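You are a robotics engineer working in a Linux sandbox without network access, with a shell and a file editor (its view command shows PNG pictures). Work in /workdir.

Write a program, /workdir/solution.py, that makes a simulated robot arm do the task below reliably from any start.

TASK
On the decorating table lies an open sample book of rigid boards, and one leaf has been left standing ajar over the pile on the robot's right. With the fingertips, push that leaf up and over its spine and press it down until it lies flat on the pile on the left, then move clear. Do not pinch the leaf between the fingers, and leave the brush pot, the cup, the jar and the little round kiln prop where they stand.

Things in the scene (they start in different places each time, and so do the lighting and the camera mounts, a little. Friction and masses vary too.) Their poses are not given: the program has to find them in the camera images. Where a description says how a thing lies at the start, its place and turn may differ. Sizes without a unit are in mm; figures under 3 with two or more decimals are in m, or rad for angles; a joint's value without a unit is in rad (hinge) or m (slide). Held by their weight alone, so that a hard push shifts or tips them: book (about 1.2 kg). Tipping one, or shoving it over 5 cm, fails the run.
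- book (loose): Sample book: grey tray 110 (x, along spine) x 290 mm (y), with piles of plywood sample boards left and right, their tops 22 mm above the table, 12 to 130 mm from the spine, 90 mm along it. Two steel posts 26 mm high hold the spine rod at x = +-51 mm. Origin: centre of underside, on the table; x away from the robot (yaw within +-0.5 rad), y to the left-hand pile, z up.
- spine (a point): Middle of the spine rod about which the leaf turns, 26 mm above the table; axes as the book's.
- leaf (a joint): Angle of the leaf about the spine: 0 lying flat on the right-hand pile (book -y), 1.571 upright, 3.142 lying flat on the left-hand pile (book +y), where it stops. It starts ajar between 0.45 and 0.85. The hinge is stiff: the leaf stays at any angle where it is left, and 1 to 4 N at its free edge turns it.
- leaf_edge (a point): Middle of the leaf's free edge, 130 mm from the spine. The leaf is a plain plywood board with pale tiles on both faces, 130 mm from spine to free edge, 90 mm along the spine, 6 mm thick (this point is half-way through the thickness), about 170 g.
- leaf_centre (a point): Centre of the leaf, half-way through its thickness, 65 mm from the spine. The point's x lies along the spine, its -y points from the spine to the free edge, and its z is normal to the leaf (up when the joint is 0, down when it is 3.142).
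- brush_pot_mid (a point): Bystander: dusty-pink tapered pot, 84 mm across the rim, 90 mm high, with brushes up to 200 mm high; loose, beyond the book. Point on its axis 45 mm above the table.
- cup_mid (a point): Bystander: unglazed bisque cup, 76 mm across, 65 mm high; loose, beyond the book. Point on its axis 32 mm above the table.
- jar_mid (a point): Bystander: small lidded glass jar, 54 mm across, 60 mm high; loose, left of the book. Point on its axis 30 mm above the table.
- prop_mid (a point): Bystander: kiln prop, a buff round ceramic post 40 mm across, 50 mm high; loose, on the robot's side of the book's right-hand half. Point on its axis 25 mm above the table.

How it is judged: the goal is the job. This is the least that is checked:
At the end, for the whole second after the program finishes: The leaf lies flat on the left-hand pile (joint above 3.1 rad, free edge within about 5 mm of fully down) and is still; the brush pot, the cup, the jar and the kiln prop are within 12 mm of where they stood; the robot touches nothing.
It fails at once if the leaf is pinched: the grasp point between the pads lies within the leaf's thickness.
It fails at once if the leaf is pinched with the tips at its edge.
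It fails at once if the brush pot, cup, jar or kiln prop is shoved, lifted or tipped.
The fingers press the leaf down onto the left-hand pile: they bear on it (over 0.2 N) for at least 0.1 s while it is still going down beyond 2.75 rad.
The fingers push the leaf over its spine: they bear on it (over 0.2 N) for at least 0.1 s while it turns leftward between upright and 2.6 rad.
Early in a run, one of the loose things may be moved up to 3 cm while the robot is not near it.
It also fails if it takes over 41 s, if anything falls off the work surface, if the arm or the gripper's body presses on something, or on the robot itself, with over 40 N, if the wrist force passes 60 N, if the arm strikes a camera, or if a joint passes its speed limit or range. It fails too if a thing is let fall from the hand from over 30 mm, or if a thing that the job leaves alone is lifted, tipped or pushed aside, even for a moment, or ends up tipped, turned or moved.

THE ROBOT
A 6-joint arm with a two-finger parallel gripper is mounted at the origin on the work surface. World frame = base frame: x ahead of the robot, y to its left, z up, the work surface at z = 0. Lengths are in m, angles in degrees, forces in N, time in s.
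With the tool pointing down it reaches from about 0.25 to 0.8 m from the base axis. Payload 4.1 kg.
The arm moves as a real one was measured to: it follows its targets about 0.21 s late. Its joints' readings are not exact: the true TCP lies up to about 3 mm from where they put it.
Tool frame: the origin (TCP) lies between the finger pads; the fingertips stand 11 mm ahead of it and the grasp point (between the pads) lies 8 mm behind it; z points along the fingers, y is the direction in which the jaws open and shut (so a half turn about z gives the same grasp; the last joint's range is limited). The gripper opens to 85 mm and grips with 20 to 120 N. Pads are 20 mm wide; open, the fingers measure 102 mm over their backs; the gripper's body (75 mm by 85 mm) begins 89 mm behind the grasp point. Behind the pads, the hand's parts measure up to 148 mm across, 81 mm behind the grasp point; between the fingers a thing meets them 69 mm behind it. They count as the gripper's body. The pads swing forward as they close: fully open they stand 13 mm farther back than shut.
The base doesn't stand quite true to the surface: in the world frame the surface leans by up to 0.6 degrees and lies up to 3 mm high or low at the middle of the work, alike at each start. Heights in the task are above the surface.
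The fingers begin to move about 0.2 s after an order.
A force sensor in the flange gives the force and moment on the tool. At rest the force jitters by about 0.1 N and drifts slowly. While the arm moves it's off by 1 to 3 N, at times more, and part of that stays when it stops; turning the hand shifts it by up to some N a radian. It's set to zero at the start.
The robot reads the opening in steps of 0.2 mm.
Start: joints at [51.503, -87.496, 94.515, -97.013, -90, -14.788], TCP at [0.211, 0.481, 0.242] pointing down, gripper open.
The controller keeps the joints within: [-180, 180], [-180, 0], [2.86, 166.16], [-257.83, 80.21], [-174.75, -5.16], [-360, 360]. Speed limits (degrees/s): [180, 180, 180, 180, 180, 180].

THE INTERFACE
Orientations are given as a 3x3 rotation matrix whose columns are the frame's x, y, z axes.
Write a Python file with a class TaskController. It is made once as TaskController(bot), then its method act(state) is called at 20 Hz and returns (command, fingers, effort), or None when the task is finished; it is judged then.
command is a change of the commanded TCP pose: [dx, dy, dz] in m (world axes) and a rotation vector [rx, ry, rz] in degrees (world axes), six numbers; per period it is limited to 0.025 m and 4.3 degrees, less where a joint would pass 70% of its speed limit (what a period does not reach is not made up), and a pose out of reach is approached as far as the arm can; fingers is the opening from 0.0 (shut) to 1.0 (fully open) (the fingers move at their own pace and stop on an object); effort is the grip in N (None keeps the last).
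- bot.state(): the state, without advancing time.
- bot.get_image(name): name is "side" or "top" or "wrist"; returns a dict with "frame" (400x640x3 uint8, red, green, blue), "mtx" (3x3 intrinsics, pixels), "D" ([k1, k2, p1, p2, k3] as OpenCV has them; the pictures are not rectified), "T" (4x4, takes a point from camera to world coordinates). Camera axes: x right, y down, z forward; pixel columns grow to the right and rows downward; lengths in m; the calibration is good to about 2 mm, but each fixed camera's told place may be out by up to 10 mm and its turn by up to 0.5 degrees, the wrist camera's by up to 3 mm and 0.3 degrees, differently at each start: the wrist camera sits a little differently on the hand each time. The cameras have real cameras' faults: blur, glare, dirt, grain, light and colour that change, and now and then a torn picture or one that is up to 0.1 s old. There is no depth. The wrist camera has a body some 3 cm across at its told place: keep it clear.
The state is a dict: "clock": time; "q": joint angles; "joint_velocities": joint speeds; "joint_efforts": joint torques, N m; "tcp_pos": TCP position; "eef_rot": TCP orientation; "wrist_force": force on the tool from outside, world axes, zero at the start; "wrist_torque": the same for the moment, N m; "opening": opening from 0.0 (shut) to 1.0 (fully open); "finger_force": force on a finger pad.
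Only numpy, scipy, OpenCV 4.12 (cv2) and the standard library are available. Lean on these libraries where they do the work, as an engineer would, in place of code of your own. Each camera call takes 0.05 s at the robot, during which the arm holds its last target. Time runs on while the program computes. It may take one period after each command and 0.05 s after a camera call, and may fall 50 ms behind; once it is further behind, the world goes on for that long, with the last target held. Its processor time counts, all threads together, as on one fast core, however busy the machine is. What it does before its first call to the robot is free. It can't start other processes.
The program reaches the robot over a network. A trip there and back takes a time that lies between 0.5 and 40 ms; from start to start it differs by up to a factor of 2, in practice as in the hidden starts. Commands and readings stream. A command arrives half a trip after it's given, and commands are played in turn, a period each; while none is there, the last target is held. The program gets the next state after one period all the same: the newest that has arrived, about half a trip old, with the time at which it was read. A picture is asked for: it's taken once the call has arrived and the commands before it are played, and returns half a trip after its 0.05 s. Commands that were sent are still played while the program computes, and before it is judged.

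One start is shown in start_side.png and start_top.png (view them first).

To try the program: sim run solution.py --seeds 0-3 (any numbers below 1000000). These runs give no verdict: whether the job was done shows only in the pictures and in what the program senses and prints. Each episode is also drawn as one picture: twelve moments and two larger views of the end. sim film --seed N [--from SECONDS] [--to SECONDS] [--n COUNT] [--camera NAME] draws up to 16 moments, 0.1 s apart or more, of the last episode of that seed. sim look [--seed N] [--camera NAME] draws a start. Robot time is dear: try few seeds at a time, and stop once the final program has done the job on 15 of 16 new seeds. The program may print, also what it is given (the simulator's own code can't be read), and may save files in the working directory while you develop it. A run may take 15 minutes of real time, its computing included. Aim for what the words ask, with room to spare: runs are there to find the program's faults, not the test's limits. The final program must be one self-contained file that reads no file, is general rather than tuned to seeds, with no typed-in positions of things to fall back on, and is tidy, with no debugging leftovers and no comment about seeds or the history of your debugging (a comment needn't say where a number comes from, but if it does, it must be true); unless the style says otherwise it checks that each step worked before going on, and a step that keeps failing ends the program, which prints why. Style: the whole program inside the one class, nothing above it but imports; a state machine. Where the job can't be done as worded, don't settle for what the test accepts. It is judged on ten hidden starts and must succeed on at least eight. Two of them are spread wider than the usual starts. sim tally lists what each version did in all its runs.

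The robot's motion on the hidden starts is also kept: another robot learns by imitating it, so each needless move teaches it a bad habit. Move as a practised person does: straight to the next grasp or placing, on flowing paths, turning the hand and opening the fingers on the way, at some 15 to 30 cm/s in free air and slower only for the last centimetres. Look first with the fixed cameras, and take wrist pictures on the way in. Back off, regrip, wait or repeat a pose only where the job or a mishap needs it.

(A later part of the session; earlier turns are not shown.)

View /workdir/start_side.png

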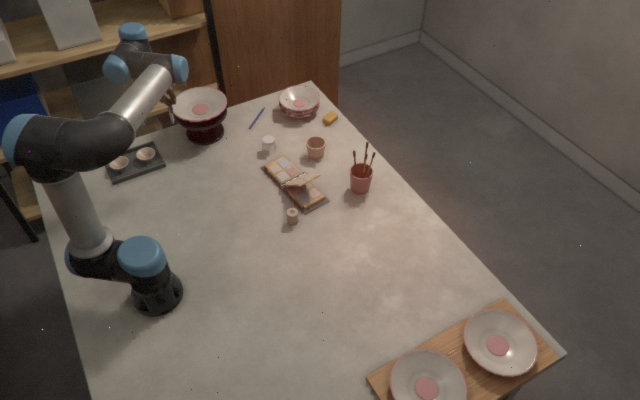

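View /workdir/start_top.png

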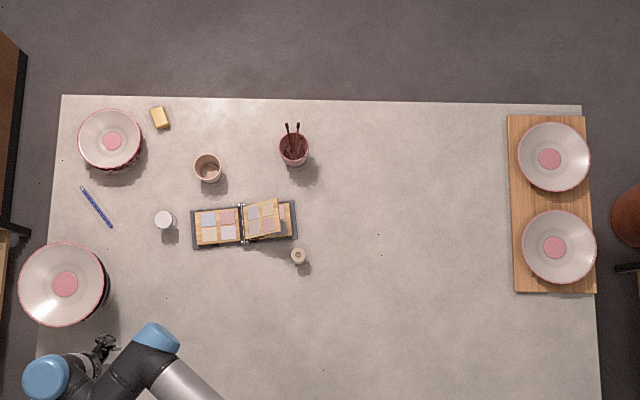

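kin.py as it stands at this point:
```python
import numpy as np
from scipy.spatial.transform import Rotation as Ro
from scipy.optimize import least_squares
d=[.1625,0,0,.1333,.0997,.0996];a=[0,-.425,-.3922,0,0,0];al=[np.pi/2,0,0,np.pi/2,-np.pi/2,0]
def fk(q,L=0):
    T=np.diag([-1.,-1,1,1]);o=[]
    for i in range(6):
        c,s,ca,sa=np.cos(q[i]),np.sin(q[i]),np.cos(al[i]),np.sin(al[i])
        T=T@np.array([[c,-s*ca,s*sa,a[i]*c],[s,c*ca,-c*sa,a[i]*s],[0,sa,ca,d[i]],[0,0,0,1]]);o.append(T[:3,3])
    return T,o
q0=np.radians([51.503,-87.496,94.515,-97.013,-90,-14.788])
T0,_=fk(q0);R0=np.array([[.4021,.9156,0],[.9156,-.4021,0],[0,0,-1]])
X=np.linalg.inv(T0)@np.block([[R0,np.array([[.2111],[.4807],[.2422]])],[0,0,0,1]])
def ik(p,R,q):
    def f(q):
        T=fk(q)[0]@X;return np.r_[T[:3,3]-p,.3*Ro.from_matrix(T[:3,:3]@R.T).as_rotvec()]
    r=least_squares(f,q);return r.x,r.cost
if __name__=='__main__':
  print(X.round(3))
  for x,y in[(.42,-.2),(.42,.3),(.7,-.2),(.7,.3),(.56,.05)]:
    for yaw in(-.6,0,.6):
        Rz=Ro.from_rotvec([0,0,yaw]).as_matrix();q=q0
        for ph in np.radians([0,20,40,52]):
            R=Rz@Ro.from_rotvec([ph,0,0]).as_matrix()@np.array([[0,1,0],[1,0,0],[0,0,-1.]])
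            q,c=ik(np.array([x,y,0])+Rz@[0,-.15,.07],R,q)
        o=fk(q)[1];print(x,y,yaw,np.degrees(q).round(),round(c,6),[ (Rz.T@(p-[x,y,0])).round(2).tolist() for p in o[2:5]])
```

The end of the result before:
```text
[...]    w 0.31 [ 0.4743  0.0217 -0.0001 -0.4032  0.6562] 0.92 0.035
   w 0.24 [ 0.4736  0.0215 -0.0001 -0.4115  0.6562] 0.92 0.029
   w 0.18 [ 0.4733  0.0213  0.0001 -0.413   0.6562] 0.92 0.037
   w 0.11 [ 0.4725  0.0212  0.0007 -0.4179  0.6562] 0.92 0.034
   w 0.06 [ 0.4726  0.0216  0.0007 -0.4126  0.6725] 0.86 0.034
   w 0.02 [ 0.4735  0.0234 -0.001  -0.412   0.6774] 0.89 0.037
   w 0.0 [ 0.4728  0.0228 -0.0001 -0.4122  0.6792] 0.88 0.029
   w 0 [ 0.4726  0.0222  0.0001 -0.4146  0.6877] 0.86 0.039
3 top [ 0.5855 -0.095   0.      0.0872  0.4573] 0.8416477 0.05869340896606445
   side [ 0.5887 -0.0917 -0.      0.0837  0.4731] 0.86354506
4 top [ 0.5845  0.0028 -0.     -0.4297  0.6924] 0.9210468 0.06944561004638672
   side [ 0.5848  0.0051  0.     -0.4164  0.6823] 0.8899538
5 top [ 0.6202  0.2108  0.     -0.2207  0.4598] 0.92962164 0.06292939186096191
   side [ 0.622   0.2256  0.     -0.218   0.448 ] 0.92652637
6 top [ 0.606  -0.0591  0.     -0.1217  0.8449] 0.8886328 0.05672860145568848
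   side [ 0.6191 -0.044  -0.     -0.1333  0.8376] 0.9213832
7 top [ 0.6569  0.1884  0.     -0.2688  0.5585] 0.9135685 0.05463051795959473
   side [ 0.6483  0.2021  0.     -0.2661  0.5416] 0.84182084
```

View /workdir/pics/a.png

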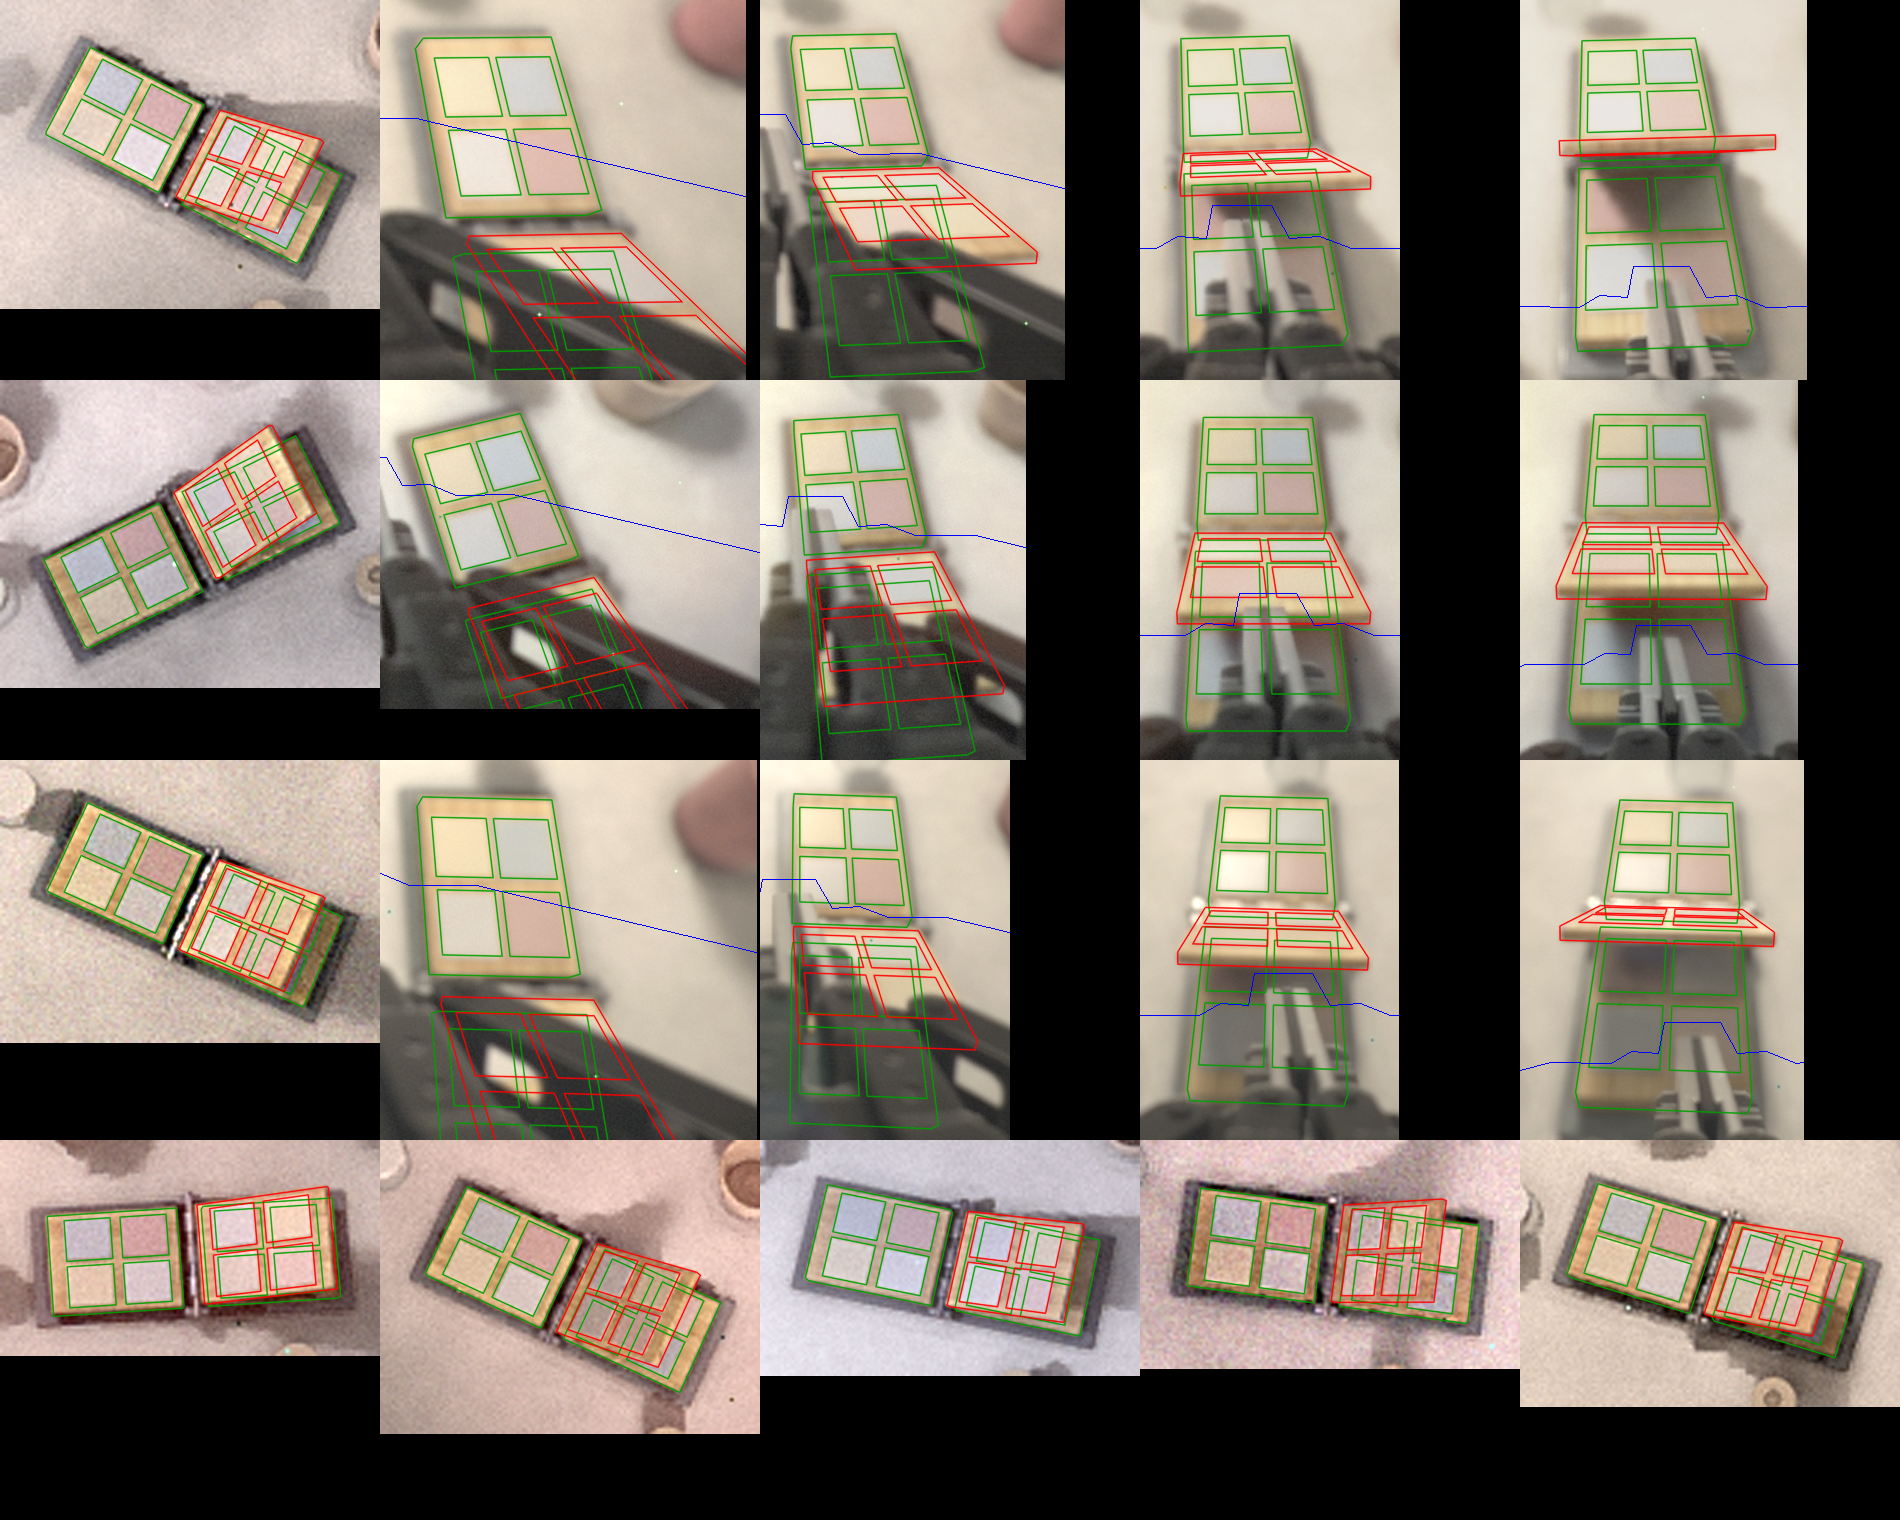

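```bash
cd /workdir; python3 - <<'E'
import pickle,numpy as np,cv2
np.set_printoptions(precision=4,suppress=True)
for i in (0,1):
  p,st,_=pickle.load(open(f'data/w{i}.pkl','rb'))['log'][-1]
  R=st['eef_rot'].T@p['T'][:3,:3];o=st['eef_rot'].T@(p['T'][:3,3]-st['tcp_pos']);print(o)
  for uv in ([(332,232),(360,232),(320,270),(386,270),(315,298),(392,298),(275,303),(432,303),(100,398),(638,385)],[(328,231),(354,231),(314,268),(380,268),(262,302),(428,302),(80,398),(638,388)])[i]:
    d=R@np.r_[cv2.undistortPoints(np.float64([[uv]]),p['mtx'],np.array(p['D']))[0,0],1];print(uv,o+d*(.01-o[0])/d[0])
E
```

```text
[ 0.0707 -0.011  -0.1768]
(332, 232) [ 0.01   -0.0062  0.006 ]
(360, 232) [0.01   0.0086 0.006 ]
(320, 270) [ 0.01   -0.0122 -0.0422]
(386, 270) [ 0.01    0.0142 -0.0422]
(315, 298) [ 0.01   -0.0137 -0.065 ]
(392, 298) [ 0.01    0.0124 -0.0651]
(275, 303) [ 0.01   -0.0268 -0.0685]
(432, 303) [ 0.01    0.025  -0.0685]
(100, 398) [ 0.01   -0.0602 -0.1104]
(638, 385) [ 0.01    0.0616 -0.1061]
[ 0.0707 -0.011  -0.1768]
(328, 231) [ 0.01   -0.0083  0.0076]
(354, 231) [0.01   0.0055 0.0076]
(314, 268) [ 0.01   -0.0146 -0.0403]
(380, 268) [ 0.01    0.0121 -0.0403]
(262, 302) [ 0.01   -0.0312 -0.0679]
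(428, 302) [ 0.01    0.0239 -0.0679]
(80, 398) [ 0.01   -0.0646 -0.1104]
(638, 388) [ 0.01    0.0608 -0.107 ]
```

```bash
cd /workdir; cat > solution.py <<'E'
import itertools

import cv2
import numpy as np
from scipy.interpolate import BSpline
from scipy.spatial.transform import Rotation


class TaskController:
    """Turns the standing leaf of the sample book over with the shut fingertips.

    LOOK -> APPROACH -> LIFT -> TURN -> PRESS -> WITHDRAW -> VERIFY -> DONE
    A step that fails leads through BACK_OFF to LOOK again, and in the end to FAILED.

    APPROACH to PRESS follow one spline: the tilted hand swings in under the free edge,
    then carries it round the spine while it rights itself.

    A book estimate is the vector (x, y, z, yaw, leaf angle). It is found by fitting a
    drawing of the book's plywood to the yellowness of a picture.
    """

    # The book, in its own frame (m).
    SPINE = np.array([0.0, 0.0, 0.026])
    TRAY_HALF_SIZE = (0.055, 0.145)
    HALF_WIDTH = 0.045
    LEAF_SPAN = (0.008, 0.130)
    LEAF_HALF_THICKNESS = 0.003
    PILE_SPAN = (0.012, 0.130)
    PILE_HEIGHTS = (0.005, 0.022)
    TILE_SPAN_X = (0.0025, 0.040)
    PILE_TILE_SPANS = ((0.022, 0.064), (0.073, 0.115))
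    LEAF_TILE_SPANS = ((0.020, 0.062), (0.071, 0.113))

    # The hand, in the tool frame (m): the edge of the fingertips that bears on the leaf,
    # and half the outline of the shut fingers in the wrist picture.
    TIP = np.array([0.010, 0.0, 0.011])
    FINGER_OUTLINE = np.array([[0.01, 0.010, 0.014], [0.01, 0.012, -0.034], [0.01, 0.017, -0.036],
                               [0.01, 0.018, -0.061], [0.01, 0.033, -0.063], [0.01, 0.080, -0.112],
                               [0.01, 0.080, -0.130]])
    # Fingers down, jaws along the spine, camera towards the left-hand pile.
    HAND_DOWN = Rotation.from_matrix([[0, 1, 0], [1, 0, 0], [0, 0, -1]])
    # From the fingertips to the wrist's centre, and that centre's easy range from the base axis.
    HAND_LENGTH = 0.308
    WRIST_RANGE = (0.37, 0.82)

    # Motion (m, s, rad).
    PERIOD = 0.05
    TILT_PER_RAD = 0.35
    PUSH_RADII = (0.114, 0.110)
    HOOK_GAP = 0.020
    RUN_IN = 0.065
    CLEAR_HEIGHT = 0.22
    PRESS_ZONE = 0.007
    PRESS_OVERRUN = 0.010
    FREE_SPEED = 0.28
    HOOK_SPEED = 0.10
    TURN_SPEED = 0.17
    PRESS_SPEED = 0.012
    ACCELERATION = 0.6
    BRAKING = 0.4
    TURN_RATE = 0.9
    GRIP = 20.0

    # Checks.
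    SEARCH_AREA = ((0.20, 0.95), (-0.55, 0.65))
    PICTURE_DISTANCES = (0.25, 0.15, 0.085, 0.04)
    MIN_MATCH = 0.65
    AGREEMENT = 0.006
    STOP_FORCE = 5.0
    JAM_FORCE = 20.0
    MAX_PICTURES = 6
    MAX_ATTEMPTS = 3
    LAST_START = 29.0

    def __init__(self, bot):
        cv2.setNumThreads(1)
        self.bot = bot
        self.build_boards()
        self.templates = [(yaw, self.make_template(yaw)) for yaw in np.linspace(-0.8, 0.8, 21)]
        self.home = None
        self.attempts = 0
        self.enter("LOOK")

    # -------------------------------------------------------------- state machine

    def act(self, state):
        self.state = state
        if self.home is None:
            self.home = self.measured_pose()
            self.fingers = self.finger_pixels()
        while self.phase not in ("DONE", "FAILED"):
            command = getattr(self, self.phase.lower())()
            if command is not None:
                return command, 0.0, self.GRIP
        return None

    def enter(self, phase):
        """Each phase is a method that returns a command, or None once it has handed over."""
        self.phase = phase
        self.tries = 0

    def give_up(self, reason):
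        print(f"Stopped: {reason}.")
        self.enter("FAILED")

    def retry(self, reason):
        """Draw the fingers back along themselves and go where the cameras see the book."""
        print(f"{self.phase} failed: {reason}.")
        self.reason = reason
        tip, turn = self.pose
        back = tip - turn.apply([0, 0, 0.08])
        above = np.r_[back[:2], max(back[2], self.CLEAR_HEIGHT + 0.05)]
        before = self.to_world(self.book, [-0.12, 0.0, self.CLEAR_HEIGHT + 0.05])
        self.start_path([(tip, turn, self.HOOK_SPEED), (back, turn, self.HOOK_SPEED),
                         (above, turn, self.FREE_SPEED), (before, turn, self.FREE_SPEED),
                         (*self.home, self.FREE_SPEED)])
        self.enter("BACK_OFF")

    def look(self):
        """Find the book and the leaf's angle with a fixed camera, and plan the stroke."""
        if self.tries == self.MAX_PICTURES:
            return self.give_up("the book cannot be found in the fixed cameras' pictures")
        book, match = self.find_book(self.bot.get_image(("top", "side")[self.tries % 2]))
        self.tries += 1
        if match < self.MIN_MATCH:
            return np.zeros(6)
        self.attempts += 1
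        self.book, self.aim, self.sightings = book, book.copy(), []
        self.pose = self.start = self.measured_pose()
        self.skew = self.choose_skew()
        self.start_path(self.stroke())
        self.shots = list(self.PICTURE_DISTANCES)
        self.enter("APPROACH")

    def approach(self):
        """Swing in behind the free edge, steering by wrist pictures taken on the way."""
        if self.jammed():
            return self.retry("the hand met something on the way in")
        ahead = self.distance_to(self.run_in_knot)
        if self.shots and ahead < self.shots[0]:
            self.shots.pop(0)
            self.take_sighting()
        elif ahead < 0.01 and not self.sightings_agree():
            if self.tries == self.MAX_PICTURES:
                return self.retry("the wrist camera does not confirm where the book lies")
            self.tries += 1
            self.take_sighting()
            self.speed = 0.0
            return np.zeros(6)
        elif ahead < 0.01:
            return self.enter("LIFT")
        self.steer()
        return self.follow()

    def lift(self):
        """Slip under the leaf and raise it; a wrist picture shows that it comes along."""
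        if self.jammed():
            return self.retry("the fingers jammed at the leaf's edge")
        angle = self.tip_angle()
        if angle > self.book[4] + 0.35:
            view = self.make_view(self.wrist_picture(), np.r_[self.book[:4], angle], 0.04)
            seen = self.best_angle(view, self.book, np.arange(self.book[4] - 0.3, angle + 0.4, 0.025))
            if seen[4] > self.book[4] + 0.15:
                self.enter("TURN")
            elif self.tries == 1:
                return self.retry("the leaf did not rise with the fingers")
            else:
                self.tries += 1
        elif self.distance_to(1.0) < 0.04:
            return self.enter("TURN")
        self.steer()
        return self.follow()

    def turn(self):
        """Carry the leaf over the spine and down to just above the pile."""
        if self.jammed():
            return self.retry("the leaf jammed on its way over")
        if self.height_over_flat() < self.PRESS_ZONE + 0.002:
            self.hinge_force = self.state["wrist_force"][2]
            return self.enter("PRESS")
        if self.settled():
            return self.retry("the arm did not reach the left-hand pile")
        return self.follow()

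    def press(self):
        """Press on slowly until the pile is felt under the leaf."""
        if self.state["wrist_force"][2] > self.hinge_force + self.STOP_FORCE:
            tip, turn = self.measured_pose()
            away = self.to_world(self.book, [-0.02, self.PUSH_RADII[1] - 0.02, 0.15])
            lifted = tip + [0, 0, 0.001]
            self.start_path([(lifted, turn, self.HOOK_SPEED), (tip + [0, 0, 0.03], turn, self.FREE_SPEED),
                             (tip + [0, 0, 0.07], turn, self.FREE_SPEED), (away, turn, self.FREE_SPEED)])
            return self.enter("WITHDRAW")
        if self.settled():
            return self.retry("the pile was not felt under the leaf")
        return self.follow()

    def withdraw(self):
        if self.settled():
            return self.enter("VERIFY")
        return self.follow()

    def verify(self):
        """See in a wrist picture that the leaf lies on the left-hand pile."""
        view = self.make_view(self.wrist_picture(), np.r_[self.book[:4], np.pi], 0.06)
        book = self.best_shift(view, np.r_[self.book[:4], np.pi], 0.03)
        book, match = self.refine(view, self.best_angle(view, book, np.arange(np.pi, 0, -0.1)))
        self.tries += 1
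        if match >= self.MIN_MATCH and book[4] > 3.05:
            print("The leaf lies flat on the left-hand pile.")
            return self.enter("DONE")
        if self.tries == self.MAX_PICTURES:
            return self.retry("the leaf is not seen lying on the left-hand pile")
        return np.zeros(6)

    def back_off(self):
        if not self.settled():
            return self.follow()
        if self.attempts == self.MAX_ATTEMPTS or self.state["clock"] > self.LAST_START:
            return self.give_up(f"{self.reason}, after {self.attempts} attempts")
        self.enter("LOOK")

    # -------------------------------------------------------------------- sensing

    def measured_pose(self):
        """A pose is the place of the fingertips' bearing edge and the hand's rotation."""
        turn = Rotation.from_matrix(self.state["eef_rot"])
        return self.state["tcp_pos"] + turn.apply(self.TIP), turn

    def jammed(self):
        return np.linalg.norm(self.state["wrist_force"]) > self.JAM_FORCE

    def tip_angle(self):
        """The leaf angle at which the fingertips stand."""
        offset = self.measured_pose()[0] - self.to_world(self.book, self.SPINE)
        _, y, z = Rotation.from_euler("z", -self.book[3]).apply(offset)
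        return np.pi / 2 + np.arctan2(y, z)

    def height_over_flat(self):
        flat = self.book[2] + self.SPINE[2] + self.LEAF_HALF_THICKNESS
        return self.measured_pose()[0][2] - flat

    def finger_pixels(self):
        """Outline of the shut fingers in the wrist picture."""
        outline = np.vstack([self.FINGER_OUTLINE, self.FINGER_OUTLINE[::-1] * [1, -1, 1]])
        points = outline @ self.state["eef_rot"].T + self.state["tcp_pos"]
        return self.project(self.bot.get_image("wrist"), points)

    def wrist_picture(self):
        return dict(self.bot.get_image("wrist"), fingers=self.fingers)

    def take_sighting(self):
        """Fit the book to a wrist picture; aim at the median of the latest sightings."""
        picture = self.wrist_picture()
        if not self.in_sight(picture, self.aim):
            return
        book = self.best_shift(self.make_view(picture, self.aim, 0.06), self.aim, 0.06)
        book, match = self.refine(self.make_view(picture, book, 0.025), book)
        if match >= self.MIN_MATCH:
            self.sightings.append(book)
            self.aim = np.median(self.sightings[-3:], axis=0)

    def sightings_agree(self):
        """The newest sighting and at least one before it lie where the hand aims."""
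        near = [np.linalg.norm(book[:3] - self.aim[:3]) < self.AGREEMENT for book in self.sightings[-3:]]
        return sum(near) >= 2 and near[-1]

    # --------------------------------------------------------------------- motion

    def hand_turn(self, angle, skew):
        """The hand's rotation for a leaf angle: tilted under the leaf, upright at the end."""
        tilt = self.TILT_PER_RAD * max(np.pi - angle, 0.0)
        return Rotation.from_euler("xz", [tilt, self.book[3] - skew]) * self.HAND_DOWN

    def choose_skew(self):
        """The least turn of the hand off the book's axis that keeps the wrist in easy range."""
        angle = self.book[4]
        tip = self.to_world(self.book, self.on_leaf(angle, [0, self.PUSH_RADII[0], 0]))

        def cost(skew):
            wrist = tip - self.hand_turn(angle, skew).apply([0, 0, self.HAND_LENGTH + self.RUN_IN])
            reach = np.linalg.norm(wrist[:2])
            return 100 * abs(reach - np.clip(reach, *self.WRIST_RANGE)) + abs(skew)
        return min(np.arange(-0.4, 0.9, 0.05), key=cost)

    def stroke(self):
        """Control points (place, rotation, speed) from the start to just below flat."""
        first = min(self.book[4], np.pi - 0.15)
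        # A skewed hand pushes nearer the robot, so that its knuckles pass the leaf's corner.
        along = -0.025 * np.sin(self.skew)

        def on_face(angle, gap=0.0):
            radius = np.interp(angle, (0.5, np.pi), self.PUSH_RADII)
            point = self.on_leaf(angle, [along, radius, self.LEAF_HALF_THICKNESS + gap])
            return self.to_world(self.book, point)

        tip, turn = self.start
        tilted = self.hand_turn(first, self.skew)
        hook = on_face(first, self.HOOK_GAP)
        behind = hook - tilted.apply([0, 0, self.RUN_IN])
        above = np.r_[behind[:2], self.CLEAR_HEIGHT]
        # Keep to the robot's side of the book, away from the brushes.
        outward = Rotation.from_euler("z", self.book[3]).apply([1, 0, 0])
        middle = (tip + above) / 2
        middle -= outward * max((middle - self.book[:3]) @ outward + 0.06, 0.0)
        half_turned = Rotation.from_rotvec((tilted * turn.inv()).as_rotvec() / 2) * turn
        points = [(tip, turn, self.FREE_SPEED), (middle, half_turned, self.FREE_SPEED),
                  (above, tilted, self.FREE_SPEED), (behind, tilted, 1.5 * self.HOOK_SPEED),
                  (hook + tilted.apply([0, 0, -0.02]), tilted, self.HOOK_SPEED),
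                  (hook, tilted, self.HOOK_SPEED), (on_face(first), tilted, self.HOOK_SPEED)]
        last = np.pi + self.PRESS_OVERRUN / self.PUSH_RADII[1]
        for angle in np.linspace(first, last, 19)[1:]:
            points.append((on_face(angle), self.hand_turn(angle, self.skew), self.TURN_SPEED))
        self.run_in_knot = 2 / (len(points) - 3)
        return points

    def steer(self):
        """Ease the estimate in use towards the newest one, and bend the path with it."""
        change = self.aim - self.book
        if np.abs(change).max() > 1e-4:
            limit = np.array([0.004, 0.004, 0.002, 0.02, 0.03])
            self.book = self.book + np.clip(0.4 * change, -limit, limit)
            self.shape_path(self.stroke())

    def start_path(self, points):
        self.shape_path(points)
        self.progress, self.speed, self.waited = 0.0, 0.0, 0

    def shape_path(self, points):
        """A B-spline through pose and speed, with braking worked back from its slow parts."""
        self.base_turn = points[0][1]
        rows = [np.r_[tip, (turn * self.base_turn.inv()).as_rotvec(), speed] for tip, turn, speed in points]
        self.spline = BSpline(np.r_[0, 0, 0, np.linspace(0, 1, len(rows) - 2), 1, 1, 1], rows, 3)
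        self.grid = np.linspace(0, 1, 60 * len(rows))
        samples = self.spline(self.grid)
        moves = np.diff(samples, axis=0)
        steps = np.linalg.norm(moves[:, :3], axis=1)
        self.lengths = np.r_[0, np.cumsum(steps)]
        turning = self.TURN_RATE * steps / (np.linalg.norm(moves[:, 3:6], axis=1) + 1e-9)
        speeds = np.r_[np.minimum(samples[:-1, 6], turning), 0.02]
        if self.phase in ("LOOK", "APPROACH", "LIFT"):
            speeds[self.lengths > self.lengths[-1] - self.PRESS_OVERRUN - self.PRESS_ZONE] = self.PRESS_SPEED
        energy = speeds ** 2 + 2 * self.BRAKING * self.lengths
        self.speeds = np.sqrt(np.minimum.accumulate(energy[::-1])[::-1] - 2 * self.BRAKING * self.lengths)

    def distance_to(self, progress):
        here, there = np.interp([self.progress, progress], self.grid, self.lengths)
        return there - here

    def follow(self):
        """The command for one more period along the path."""
        here = np.interp(self.progress, self.grid, self.lengths)
        limit = np.interp(here + self.speed * self.PERIOD / 2, self.lengths, self.speeds)
        self.speed = min(self.speed + self.ACCELERATION * self.PERIOD, limit)
        self.waited += self.progress >= 1.0
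        self.progress = np.interp(here + self.speed * self.PERIOD, self.lengths, self.grid)
        row = self.spline(self.progress)
        old_tip, old_turn = self.pose
        tip, turn = self.pose = row[:3], Rotation.from_rotvec(row[3:6]) * self.base_turn
        move = (tip - turn.apply(self.TIP)) - (old_tip - old_turn.apply(self.TIP))
        return np.r_[move, (turn * old_turn.inv()).as_rotvec(degrees=True)]

    def settled(self):
        """The path has ended and the lagging arm has had time to catch up."""
        return self.waited >= 5

    # ------------------------------------------------------------------- geometry

    @staticmethod
    def to_world(book, points):
        c, s = np.cos(book[3]), np.sin(book[3])
        return np.asarray(points) @ np.array([[c, s, 0], [-s, c, 0], [0, 0, 1]]) + book[:3]

    def on_leaf(self, angle, points):
        """Book coordinates of (along the spine, out from the spine, towards the pushed face)."""
        c, s = np.cos(angle), np.sin(angle)
        return np.asarray(points) @ np.array([[1, 0, 0], [0, -c, s], [0, -s, -c]]) + self.SPINE

    @staticmethod
    def project(picture, points):
        """Pixels of world points; those far outside the picture are held near its border."""
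        local = (points - picture["T"][:3, 3]) @ picture["T"][:3, :3]
        ray = np.clip(local[..., :2] / np.maximum(local[..., 2:], 0.02), -2.0, 2.0)
        r2 = np.minimum((ray * ray).sum(-1, keepdims=True), 1.2)
        k1, k2, _, _, k3 = picture["D"]
        ray = ray * (1 + r2 * (k1 + r2 * (k2 + r2 * k3)))
        return ray * np.diag(picture["mtx"])[:2] + picture["mtx"][:2, 2]

    def build_boards(self):
        """Corner points: per board 8 of its box, then 4 for each of its 4 tiles."""
        def board(span, heights, tile_spans):
            points = list(itertools.product((-self.HALF_WIDTH, self.HALF_WIDTH), span, heights))
            (a, b), face = self.TILE_SPAN_X, heights[1]
            for side, (near, far) in itertools.product((-1, 1), tile_spans):
                points += [(side * a, near, face), (side * b, near, face),
                           (side * b, far, face), (side * a, far, face)]
            return np.array(points)

        pile = board(self.PILE_SPAN, self.PILE_HEIGHTS, self.PILE_TILE_SPANS)
        self.piles = np.array([pile, pile * [1, -1, 1]])
        half = self.LEAF_HALF_THICKNESS
        self.leaf = board(self.LEAF_SPAN, (-half, half), self.LEAF_TILE_SPANS)

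    def board_pixels(self, picture, book):
        """Pixel corners of both piles and of the leaf, its tiles on the camera's side."""
        spine, normal = self.to_world(book, self.on_leaf(book[4], [[0, 0, 0], [0, 0, 1]]))
        side = np.sign((picture["T"][:3, 3] - spine) @ (normal - spine))
        leaf = self.on_leaf(book[4], self.leaf * [1, 1, side])
        return self.project(picture, self.to_world(book, np.vstack([self.piles, leaf[None]])))

    def in_sight(self, picture, book):
        """The middle of the left-hand pile lies in the picture."""
        pixel = self.project(picture, self.to_world(book, self.piles[0, :8].mean(0)))
        return np.all((pixel > 0) & (pixel < picture["frame"].shape[1::-1]))

    # --------------------------------------------------------------------- vision

    CELL = 0.004

    def make_template(self, yaw):
        """Brightness and yellowness of the book against the table, seen from above."""
        cells = np.stack(np.mgrid[-32:33, -44:45, 0:1], -1)[:, :, 0] * self.CELL
        x, y, _ = np.abs(self.to_world(np.array([0, 0, 0, -yaw]), cells)).transpose(2, 0, 1)

        def within(values, span):
            return (values > span[0]) & (values < span[1])

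        template = np.zeros(x.shape + (2,), np.float32)
        template[(x < self.TRAY_HALF_SIZE[0]) & (y < self.TRAY_HALF_SIZE[1])] = (-0.7, 0.0)
        template[(x < self.HALF_WIDTH) & within(y, self.PILE_SPAN)] = (-0.15, 0.8)
        for span in self.PILE_TILE_SPANS:
            template[within(x, self.TILE_SPAN_X) & within(y, span)] = (-0.05, 0.25)
        return cv2.GaussianBlur(template, (0, 0), 0.8)

    def find_book(self, picture):
        """Search a plan view of the table for the book, then fit it; also returns the match."""
        x, y = np.meshgrid(*(np.arange(*span, self.CELL) for span in self.SEARCH_AREA), indexing="ij")
        cells = np.dstack([x, y, np.full_like(x, self.PILE_HEIGHTS[1])])
        plan = cv2.remap(cv2.GaussianBlur(picture["frame"], (0, 0), 0.6),
                         np.float32(self.project(picture, cells)), None, cv2.INTER_LINEAR,
                         borderMode=cv2.BORDER_REPLICATE)
        contrast = np.log((np.float32(plan) + 8) / (np.float32(cv2.medianBlur(plan, 61)) + 8))
        features = np.dstack([np.clip(contrast.mean(2), -0.7, 0.1),
                              3 * np.clip(contrast @ np.float32([0.5, 0.5, -1]), -0.05, 0.35)])
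        candidates = []
        for yaw, template in self.templates:
            _, score, _, (j, i) = cv2.minMaxLoc(cv2.matchTemplate(features, template, cv2.TM_CCOEFF_NORMED))
            centre = cells[i + template.shape[0] // 2, j + template.shape[1] // 2]
            candidates.append((score, centre[0], centre[1], 0.0, yaw, 0.0))
        book = np.array(max(candidates)[1:])
        if not self.in_sight(picture, book):
            return book, 0.0
        view = self.make_view(picture, book, 0.11)
        for rounds in (2, 5):
            book = self.best_angle(view, book, np.arange(np.pi, 0, -0.08))
            book, match = self.refine(view, book, rounds)
        return book, match

    @staticmethod
    def band_pass(image, sigma):
        return cv2.GaussianBlur(image, (0, 0), sigma) - cv2.blur(cv2.blur(image, (9, 9)), (9, 9))

    def make_view(self, picture, book, margin):
        """The picture's yellowness around the book, about 2 mm to a pixel, and where it counts."""
        pixels = self.board_pixels(picture, book).reshape(-1, 2)
        per_metre = picture["mtx"][0, 0] / np.linalg.norm(picture["T"][:3, 3] - book[:3])
        shrink = 2 if per_metre > 650 else 1
        limit = np.array(picture["frame"].shape[1::-1])
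        low = np.clip(pixels.min(0) - margin * per_metre, 0, limit - 40).astype(int)
        high = np.clip(pixels.max(0) + margin * per_metre, low + 40, limit).astype(int)
        size = (high - low) // shrink
        high = low + size * shrink
        crop = cv2.resize(picture["frame"][low[1]:high[1], low[0]:high[0]], tuple(size),
                          interpolation=cv2.INTER_AREA)
        valid = np.ones(crop.shape[:2], np.float32)
        if "fingers" in picture:
            cv2.fillPoly(valid, [np.int32((picture["fingers"] - low) / shrink)], 0)
        yellow = np.log(np.float32(crop) + np.float32(0.1 * crop.mean() + 1)) @ np.float32([0.3, 0.7, -1])
        seen = self.band_pass((yellow - np.median(yellow)) * valid, 0.7)
        return dict(picture=picture, low=low, shrink=shrink, size=size, valid=valid, seen=seen,
                    per_metre=per_metre / shrink)

    def draw(self, view, book):
        """What the view would show of the book, and the area that its boards cover."""
        fine = 3
        pixels = (self.board_pixels(view["picture"], book) - view["low"] + 0.5) * fine / view["shrink"] - 0.5
        canvas = np.zeros(view["size"][::-1] * fine, np.uint8)
        for board in np.int32(np.round(pixels * 16)):
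            cv2.fillConvexPoly(canvas, cv2.convexHull(board[:8]), 255, shift=4)
            for tile in board[8:].reshape(4, 4, 2):
                cv2.fillConvexPoly(canvas, tile, 30, shift=4)
        covered = cv2.resize(canvas, tuple(view["size"]), interpolation=cv2.INTER_AREA)
        return self.band_pass(np.float32(covered) / 255 * view["valid"], 1.2), covered

    def refine(self, view, book, rounds=5):
        """Robust Gauss-Newton fit of the book to a view; also returns their correlation."""
        steps = np.array([0.0015, 0.0015, 0.003, 0.015, 0.02])
        book = book.copy()
        for remaining in range(rounds, -1, -1):
            drawing, covered = self.draw(view, book)
            area = (cv2.dilate(covered, np.ones((7, 7), np.uint8)) > 0) & (view["valid"] > 0)
            if area.sum() < 1200:
                return book, 0.0
            model, seen = drawing[area], view["seen"][area]
            match = model @ seen / (np.linalg.norm(model) * np.linalg.norm(seen) + 1e-9)
            if remaining == 0 or match < 0.1:
                return book, match
            error = seen * (model @ model) / (model @ seen) - model
            slopes = np.array([self.draw(view, book + step)[0][area] - self.draw(view, book - step)[0][area]
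                               for step in np.diag(steps / 2)])
            weighted = slopes / (1 + (error / (3 * np.median(np.abs(error)) + 1e-6)) ** 2)
            normal, pull = weighted @ slopes.T + 0.02 * np.eye(5), weighted @ error
            # The table lies near z = 0; only the close wrist views can tell its height better.
            prior = error.var() * (100 if "fingers" in view["picture"] else 10000)
            normal[2, 2] += prior
            pull[2] -= prior * book[2] / steps[2]
            book += steps * np.clip(1.3 * np.linalg.solve(normal, pull), -4, 4)

    def best_angle(self, view, book, angles):
        """The estimate with that one of the leaf angles which explains the view best."""
        def score(angle):
            drawing = self.draw(view, np.r_[book[:4], angle])[0]
            return (drawing * view["seen"] * view["valid"]).sum() / (np.linalg.norm(drawing) + 1e-9)
        return np.r_[book[:4], max(angles, key=score)]

    def best_shift(self, view, book, reach):
        """The estimate slid over the table, by up to reach, to where it fits the view best."""
        n = int(reach * view["per_metre"])
        seen = cv2.copyMakeBorder(view["seen"] * view["valid"], n, n, n, n, cv2.BORDER_CONSTANT)
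        drawing = self.draw(dict(view, valid=np.ones_like(view["valid"])), book)[0]
        shift = np.array(cv2.minMaxLoc(cv2.matchTemplate(seen, drawing, cv2.TM_CCORR))[3]) - n
        probes = self.to_world(book, [0, 0.04, self.PILE_HEIGHTS[1]]) + 0.01 * np.eye(3, k=-1)
        pixels = self.project(view["picture"], probes)
        slide = 0.01 * np.linalg.lstsq((pixels[1:] - pixels[0]).T, shift * view["shrink"], rcond=None)[0]
        return book + np.r_[slide, 0, 0, 0]
E
cat > off.py <<'E'
# offline: kinematics and clearances of the planned stroke
import numpy as np,itertools,time
from solution import TaskController as C
from scipy.spatial.transform import Rotation as Ro
import kin
np.set_printoptions(precision=3,suppress=True,linewidth=170)
def jik(p,R,q):
    for _ in range(4):
        def f(q):
            T=kin.fk(q)[0]@kin.X;E=T[:3,:3]@R.T;return np.r_[T[:3,3]-p,.15*np.array([E[2,1]-E[1,2],E[0,2]-E[2,0],E[1,0]-E[0,1]])]
        e=f(q);J=np.array([(f(q+1e-6*d)-e)/1e-6 for d in np.eye(6)]).T;q=q-np.linalg.solve(J.T@J+1e-7*np.eye(6),J.T@e)
    return q,np.linalg.norm(f(q))
c=C(None)
def box(x,y,z):return np.array(list(itertools.product(np.linspace(-x,x,3),np.linspace(-y,y,5),np.linspace(*z,8))))
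pad=box(.01,.0085,(-.03,.011));rest=np.vstack([box(.0135,.02,(-.06,-.03)),box(.0195,.03,(-.1,-.055)),box(.0135,.045,(-.08,-.07)),box(.0135,.064,(-.11,-.09)),box(.0375,.0425,(-.2,-.097))])
def dl(P,th):
    P=P-[0,0,.026];L=np.c_[P[:,0],-P[:,1]*np.cos(th)+P[:,2]*np.sin(th)-.065,-P[:,1]*np.sin(th)-P[:,2]*np.cos(th)]
    return np.linalg.norm(np.maximum(abs(L)-[.045,.065,.003],0),axis=1).min(),L
def run(b):
    c.enter('LOOK');c.book=np.array(b);c.state=dict(eef_rot=kin.R0,tcp_pos=np.array([.2111,.4807,.2422]));c.pose=c.start=c.measured_pose();c.skew=c.choose_skew();c.start_path(c.stroke())
    q=kin.q0;Q=[];err=0;dpad=drest=1;low=1;xm=-1;n=0;Rb=Ro.from_euler('z',b[3]);gp=1
    while c.progress<1:
        cmd=c.follow();tip,R=c.pose;p=tip-R.apply(c.TIP);q,e=jik(p,R.as_matrix(),q);err=max(err,e);Q.append(q);n+=1
        B=lambda P:Rb.inv().apply(R.apply(P)+p-b[:3])
        t=B(c.TIP[None])[0];ang=np.pi/2+np.arctan2(t[1],t[2]-.026);k=c.progress/c.run_in_knot*2
        th=b[4] if k<5 else max(b[4],ang+.027)
        if k<4: dpad=min(dpad,dl(B(pad),th)[0])
        drest=min(drest,dl(B(rest),th)[0]);A=B(np.vstack([pad,rest]))
        if k<7:low=min(low,A[:,2].min())
        if (A[:,2]<.21).any():xm=max(xm,A[A[:,2]<.21,0].max())
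        g=dl(B(np.array([[0,0,-.008]])),th)[1][0]
        if g[1]<.065+.03 and abs(g[0])<.06: gp=min(gp,abs(g[2]))
    Q=np.degrees(Q);print(np.array(b)[[0,1,3,4]],'skew %.2f t %.1f err %.4f q3 %.0f..%.0f q5 %.0f..%.0f q2max %.0f vmax %.0f pad %.0f rest %.0f low %.0f xmax %.0f gp %.0f'%(c.skew,n*.05,err,Q[:,2].min(),Q[:,2].max(),Q[:,4].min(),Q[:,4].max(),Q[:,1].max(),abs(np.diff(Q,axis=0)).max()*20,dpad*1e3,drest*1e3,low*1e3,xm*1e3,gp*1e3))
for x,y in[(.44,-.18),(.44,.3),(.7,-.18),(.7,.3),(.57,.06)]:
  for yaw in(-.55,0,.55):
    for th in(.45,.85): run([x,y,0,yaw,th])
for th in(1.3,2,2.8,3.1):run([.57,.06,0,0,th])
t=time.time();c.shape_path(c.stroke());print(time.time()-t)
import pickle
for i in range(8):
    d=pickle.load(open(f'data/s{i}.pkl','rb'))
    for n in('top','side'):t=time.time();print(i,n,*c.find_book(d[n]),round(time.time()-t,2))
E
python3 off.py
```

```text
[ 0.44 -0.18 -0.55  0.45] skew -0.00 t 7.7 err 0.0000 q3 95..130 q5 -90..-55 q2max -67 vmax 111 pad 15 rest 24 low 44 xmax 64 gp 9
[ 0.44 -0.18 -0.55  0.85] skew -0.00 t 7.2 err 0.0000 q3 95..128 q5 -90..-57 q2max -76 vmax 97 pad 18 rest 24 low 86 xmax 64 gp 15
[ 0.44 -0.18  0.    0.45] skew -0.00 t 7.8 err 0.0000 q3 62..127 q5 -90..-67 q2max -47 vmax 88 pad 15 rest 24 low 44 xmax 64 gp 9
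[ 0.44 -0.18  0.    0.85] skew -0.00 t 7.3 err 0.0000 q3 69..127 q5 -90..-69 q2max -57 vmax 83 pad 20 rest 24 low 86 xmax 64 gp 15
[ 0.44 -0.18  0.55  0.45] skew 0.15 t 7.9 err 0.0000 q3 30..134 q5 -90..-72 q2max -30 vmax 98 pad 14 rest 21 low 43 xmax 60 gp 10
[ 0.44 -0.18  0.55  0.85] skew -0.00 t 7.4 err 0.0000 q3 40..134 q5 -90..-75 q2max -40 vmax 96 pad 19 rest 24 low 86 xmax 64 gp 15
[ 0.44  0.3  -0.55  0.45] skew -0.40 t 6.1 err 0.0000 q3 95..142 q5 -90..-41 q2max -64 vmax 113 pad 12 rest 15 low 44 xmax 145 gp 9
[ 0.44  0.3  -0.55  0.85] skew -0.40 t 5.6 err 0.0000 q3 95..137 q5 -90..-46 q2max -64 vmax 97 pad 17 rest 17 low 86 xmax 124 gp 14
[0.44 0.3  0.   0.45] skew -0.00 t 6.2 err 0.0000 q3 95..128 q5 -90..-43 q2max -68 vmax 96 pad 14 rest 24 low 44 xmax 64 gp 10
[0.44 0.3  0.   0.85] skew -0.00 t 5.7 err 0.0000 q3 95..126 q5 -90..-47 q2max -68 vmax 88 pad 18 rest 24 low 86 xmax 64 gp 15
[0.44 0.3  0.55 0.45] skew -0.00 t 6.4 err 0.0000 q3 82..111 q5 -90..-55 q2max -58 vmax 97 pad 15 rest 24 low 44 xmax 64 gp 10
[0.44 0.3  0.55 0.85] skew -0.00 t 5.8 err 0.0000 q3 86..111 q5 -90..-57 q2max -66 vmax 95 pad 18 rest 24 low 87 xmax 64 gp 15
[ 0.7  -0.18 -0.55  0.45] skew -0.00 t 8.0 err 0.0000 q3 70..124 q5 -90..-42 q2max -48 vmax 63 pad 15 rest 24 low 44 xmax 64 gp 10
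[ 0.7  -0.18 -0.55  0.85] skew -0.00 t 7.5 err 0.0000 q3 70..121 q5 -90..-47 q2max -48 vmax 57 pad 19 rest 24 low 86 xmax 64 gp 15
[ 0.7  -0.18  0.    0.45] skew 0.40 t 8.1 err 0.0000 q3 49..120 q5 -90..-45 q2max -38 vmax 58 pad 13 rest 15 low 44 xmax 51 gp 9
[ 0.7  -0.18  0.    0.85] skew 0.25 t 7.7 err 0.0000 q3 38..117 q5 -90..-53 q2max -38 vmax 63 pad 17 rest 21 low 86 xmax 57 gp 15
[ 0.7  -0.18  0.55  0.45] skew 0.85 t 8.2 err 0.0000 q3 19..118 q5 -90..-46 q2max -24 vmax 81 pad 6 rest 10 low 44 xmax 30 gp 6
[ 0.7  -0.18  0.55  0.85] skew 0.85 t 7.7 err 0.0000 q3 34..116 q5 -90..-51 q2max -35 vmax 67 pad 11 rest 12 low 86 xmax 30 gp 10
[ 0.7   0.3  -0.55  0.45] skew -0.00 t 6.6 err 0.0000 q3 46..124 q5 -90..-37 q2max -35 vmax 50 pad 14 rest 24 low 44 xmax 64 gp 10
[ 0.7   0.3  -0.55  0.85] skew -0.00 t 6.2 err 0.0000 q3 46..117 q5 -90..-46 q2max -35 vmax 50 pad 19 rest 24 low 86 xmax 64 gp 15
[0.7  0.3  0.   0.45] skew -0.00 t 6.9 err 0.0000 q3 58..110 q5 -90..-39 q2max -41 vmax 55 pad 16 rest 24 low 44 xmax 64 gp 10
[0.7  0.3  0.   0.85] skew -0.00 t 6.4 err 0.0000 q3 58..107 q5 -90..-45 q2max -41 vmax 53 pad 19 rest 24 low 86 xmax 64 gp 15
[0.7  0.3  0.55 0.45] skew 0.35 t 7.0 err 0.0000 q3 47..105 q5 -90..-43 q2max -37 vmax 58 pad 14 rest 16 low 44 xmax 53 gp 9
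[0.7  0.3  0.55 0.85] skew 0.25 t 6.6 err 0.0000 q3 40..102 q5 -90..-50 q2max -38 vmax 67 pad 17 rest 21 low 86 xmax 57 gp 14
[ 0.57  0.06 -0.55  0.45] skew -0.00 t 7.0 err 0.0000 q3 95..130 q5 -90..-40 q2max -63 vmax 76 pad 16 rest 24 low 44 xmax 64 gp 10
[ 0.57  0.06 -0.55  0.85] skew -0.00 t 6.5 err 0.0000 q3 95..127 q5 -90..-45 q2max -63 vmax 67 pad 19 rest 24 low 86 xmax 64 gp 15
[0.57 0.06 0.   0.45] skew -0.00 t 7.2 err 0.0000 q3 80..119 q5 -90..-52 q2max -56 vmax 72 pad 15 rest 24 low 44 xmax 64 gp 10
[0.57 0.06 0.   0.85] skew -0.00 t 6.7 err 0.0000 q3 84..117 q5 -90..-55 q2max -64 vmax 67 pad 19 rest 24 low 86 xmax 64 gp 15
[0.57 0.06 0.55 0.45] skew 0.10 t 7.2 err 0.0000 q3 37..113 q5 -90..-62 q2max -34 vmax 75 pad 14 rest 22 low 43 xmax 62 gp 10
[0.57 0.06 0.55 0.85] skew -0.00 t 6.8 err 0.0000 q3 41..113 q5 -90..-66 q2max -41 vmax 75 pad 19 rest 24 low 86 xmax 64 gp 14
[0.57 0.06 0.   1.3 ] skew -0.00 t 6.2 err 0.0000 q3 87..114 q5 -90..-59 q2max -68 vmax 63 pad 21 rest 25 low 119 xmax 64 gp 20
[0.57 0.06 0.   2.  ] skew -0.00 t 5.4 err 0.0000 q3 92..109 q5 -90..-68 q2max -68 vmax 56 pad 23 rest 30 low 117 xmax 64 gp 21
[0.57 0.06 0.   2.8 ] skew -0.00 t 4.8 err 0.0000 q3 93..104 q5 -90..-83 q2max -68 vmax 49 pad 22 rest 39 low 59 xmax 64 gp 21
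[0.57 0.06 0.   3.1 ] skew -0.00 t 4.7 err 0.0000 q3 92..104 q5 -90..-87 q2max -68 vmax 48 pad 33 rest 39 low 45 xmax 64 gp 21
0.0023746490478515625
0 top [ 0.59  -0.119 -0.    -0.491  0.768] 0.91942286 0.31
0 side [ 0.576 -0.119 -0.    -0.491  0.758] 0.90709025 0.21
1 top [ 0.645  0.252 -0.     0.447  0.549] 0.9269969 0.26
1 side [ 0.651  0.225 -0.     0.437  0.547] 0.908105 0.24
2 top [ 0.48   0.024 -0.    -0.408  0.656] 0.9045239 0.27
2 side [ 0.483  0.037  0.    -0.408  0.668] 0.9165592 0.22
3 top [ 0.586 -0.095  0.     0.087  0.456] 0.8437687 0.24
3 side [0.804 0.47  0.    0.8   1.222] 0.09966557 0.18
4 top [ 0.584  0.003 -0.    -0.43   0.692] 0.92126435 0.27
4 side [ 0.585  0.005  0.    -0.416  0.683] 0.8901752 0.22
5 top [ 0.62   0.211  0.    -0.221  0.46 ] 0.92958575 0.25
5 side [ 0.622  0.226  0.    -0.218  0.449] 0.92606694 0.22
6 top [ 0.606 -0.059  0.    -0.122  0.845] 0.8895299 0.26
6 side [ 0.619 -0.044 -0.    -0.133  0.838] 0.9214508 0.23
7 top [ 0.657  0.188  0.    -0.269  0.558] 0.91499525 0.27
7 side [ 0.649  0.202  0.    -0.268  0.541] 0.8401797 0.22
```

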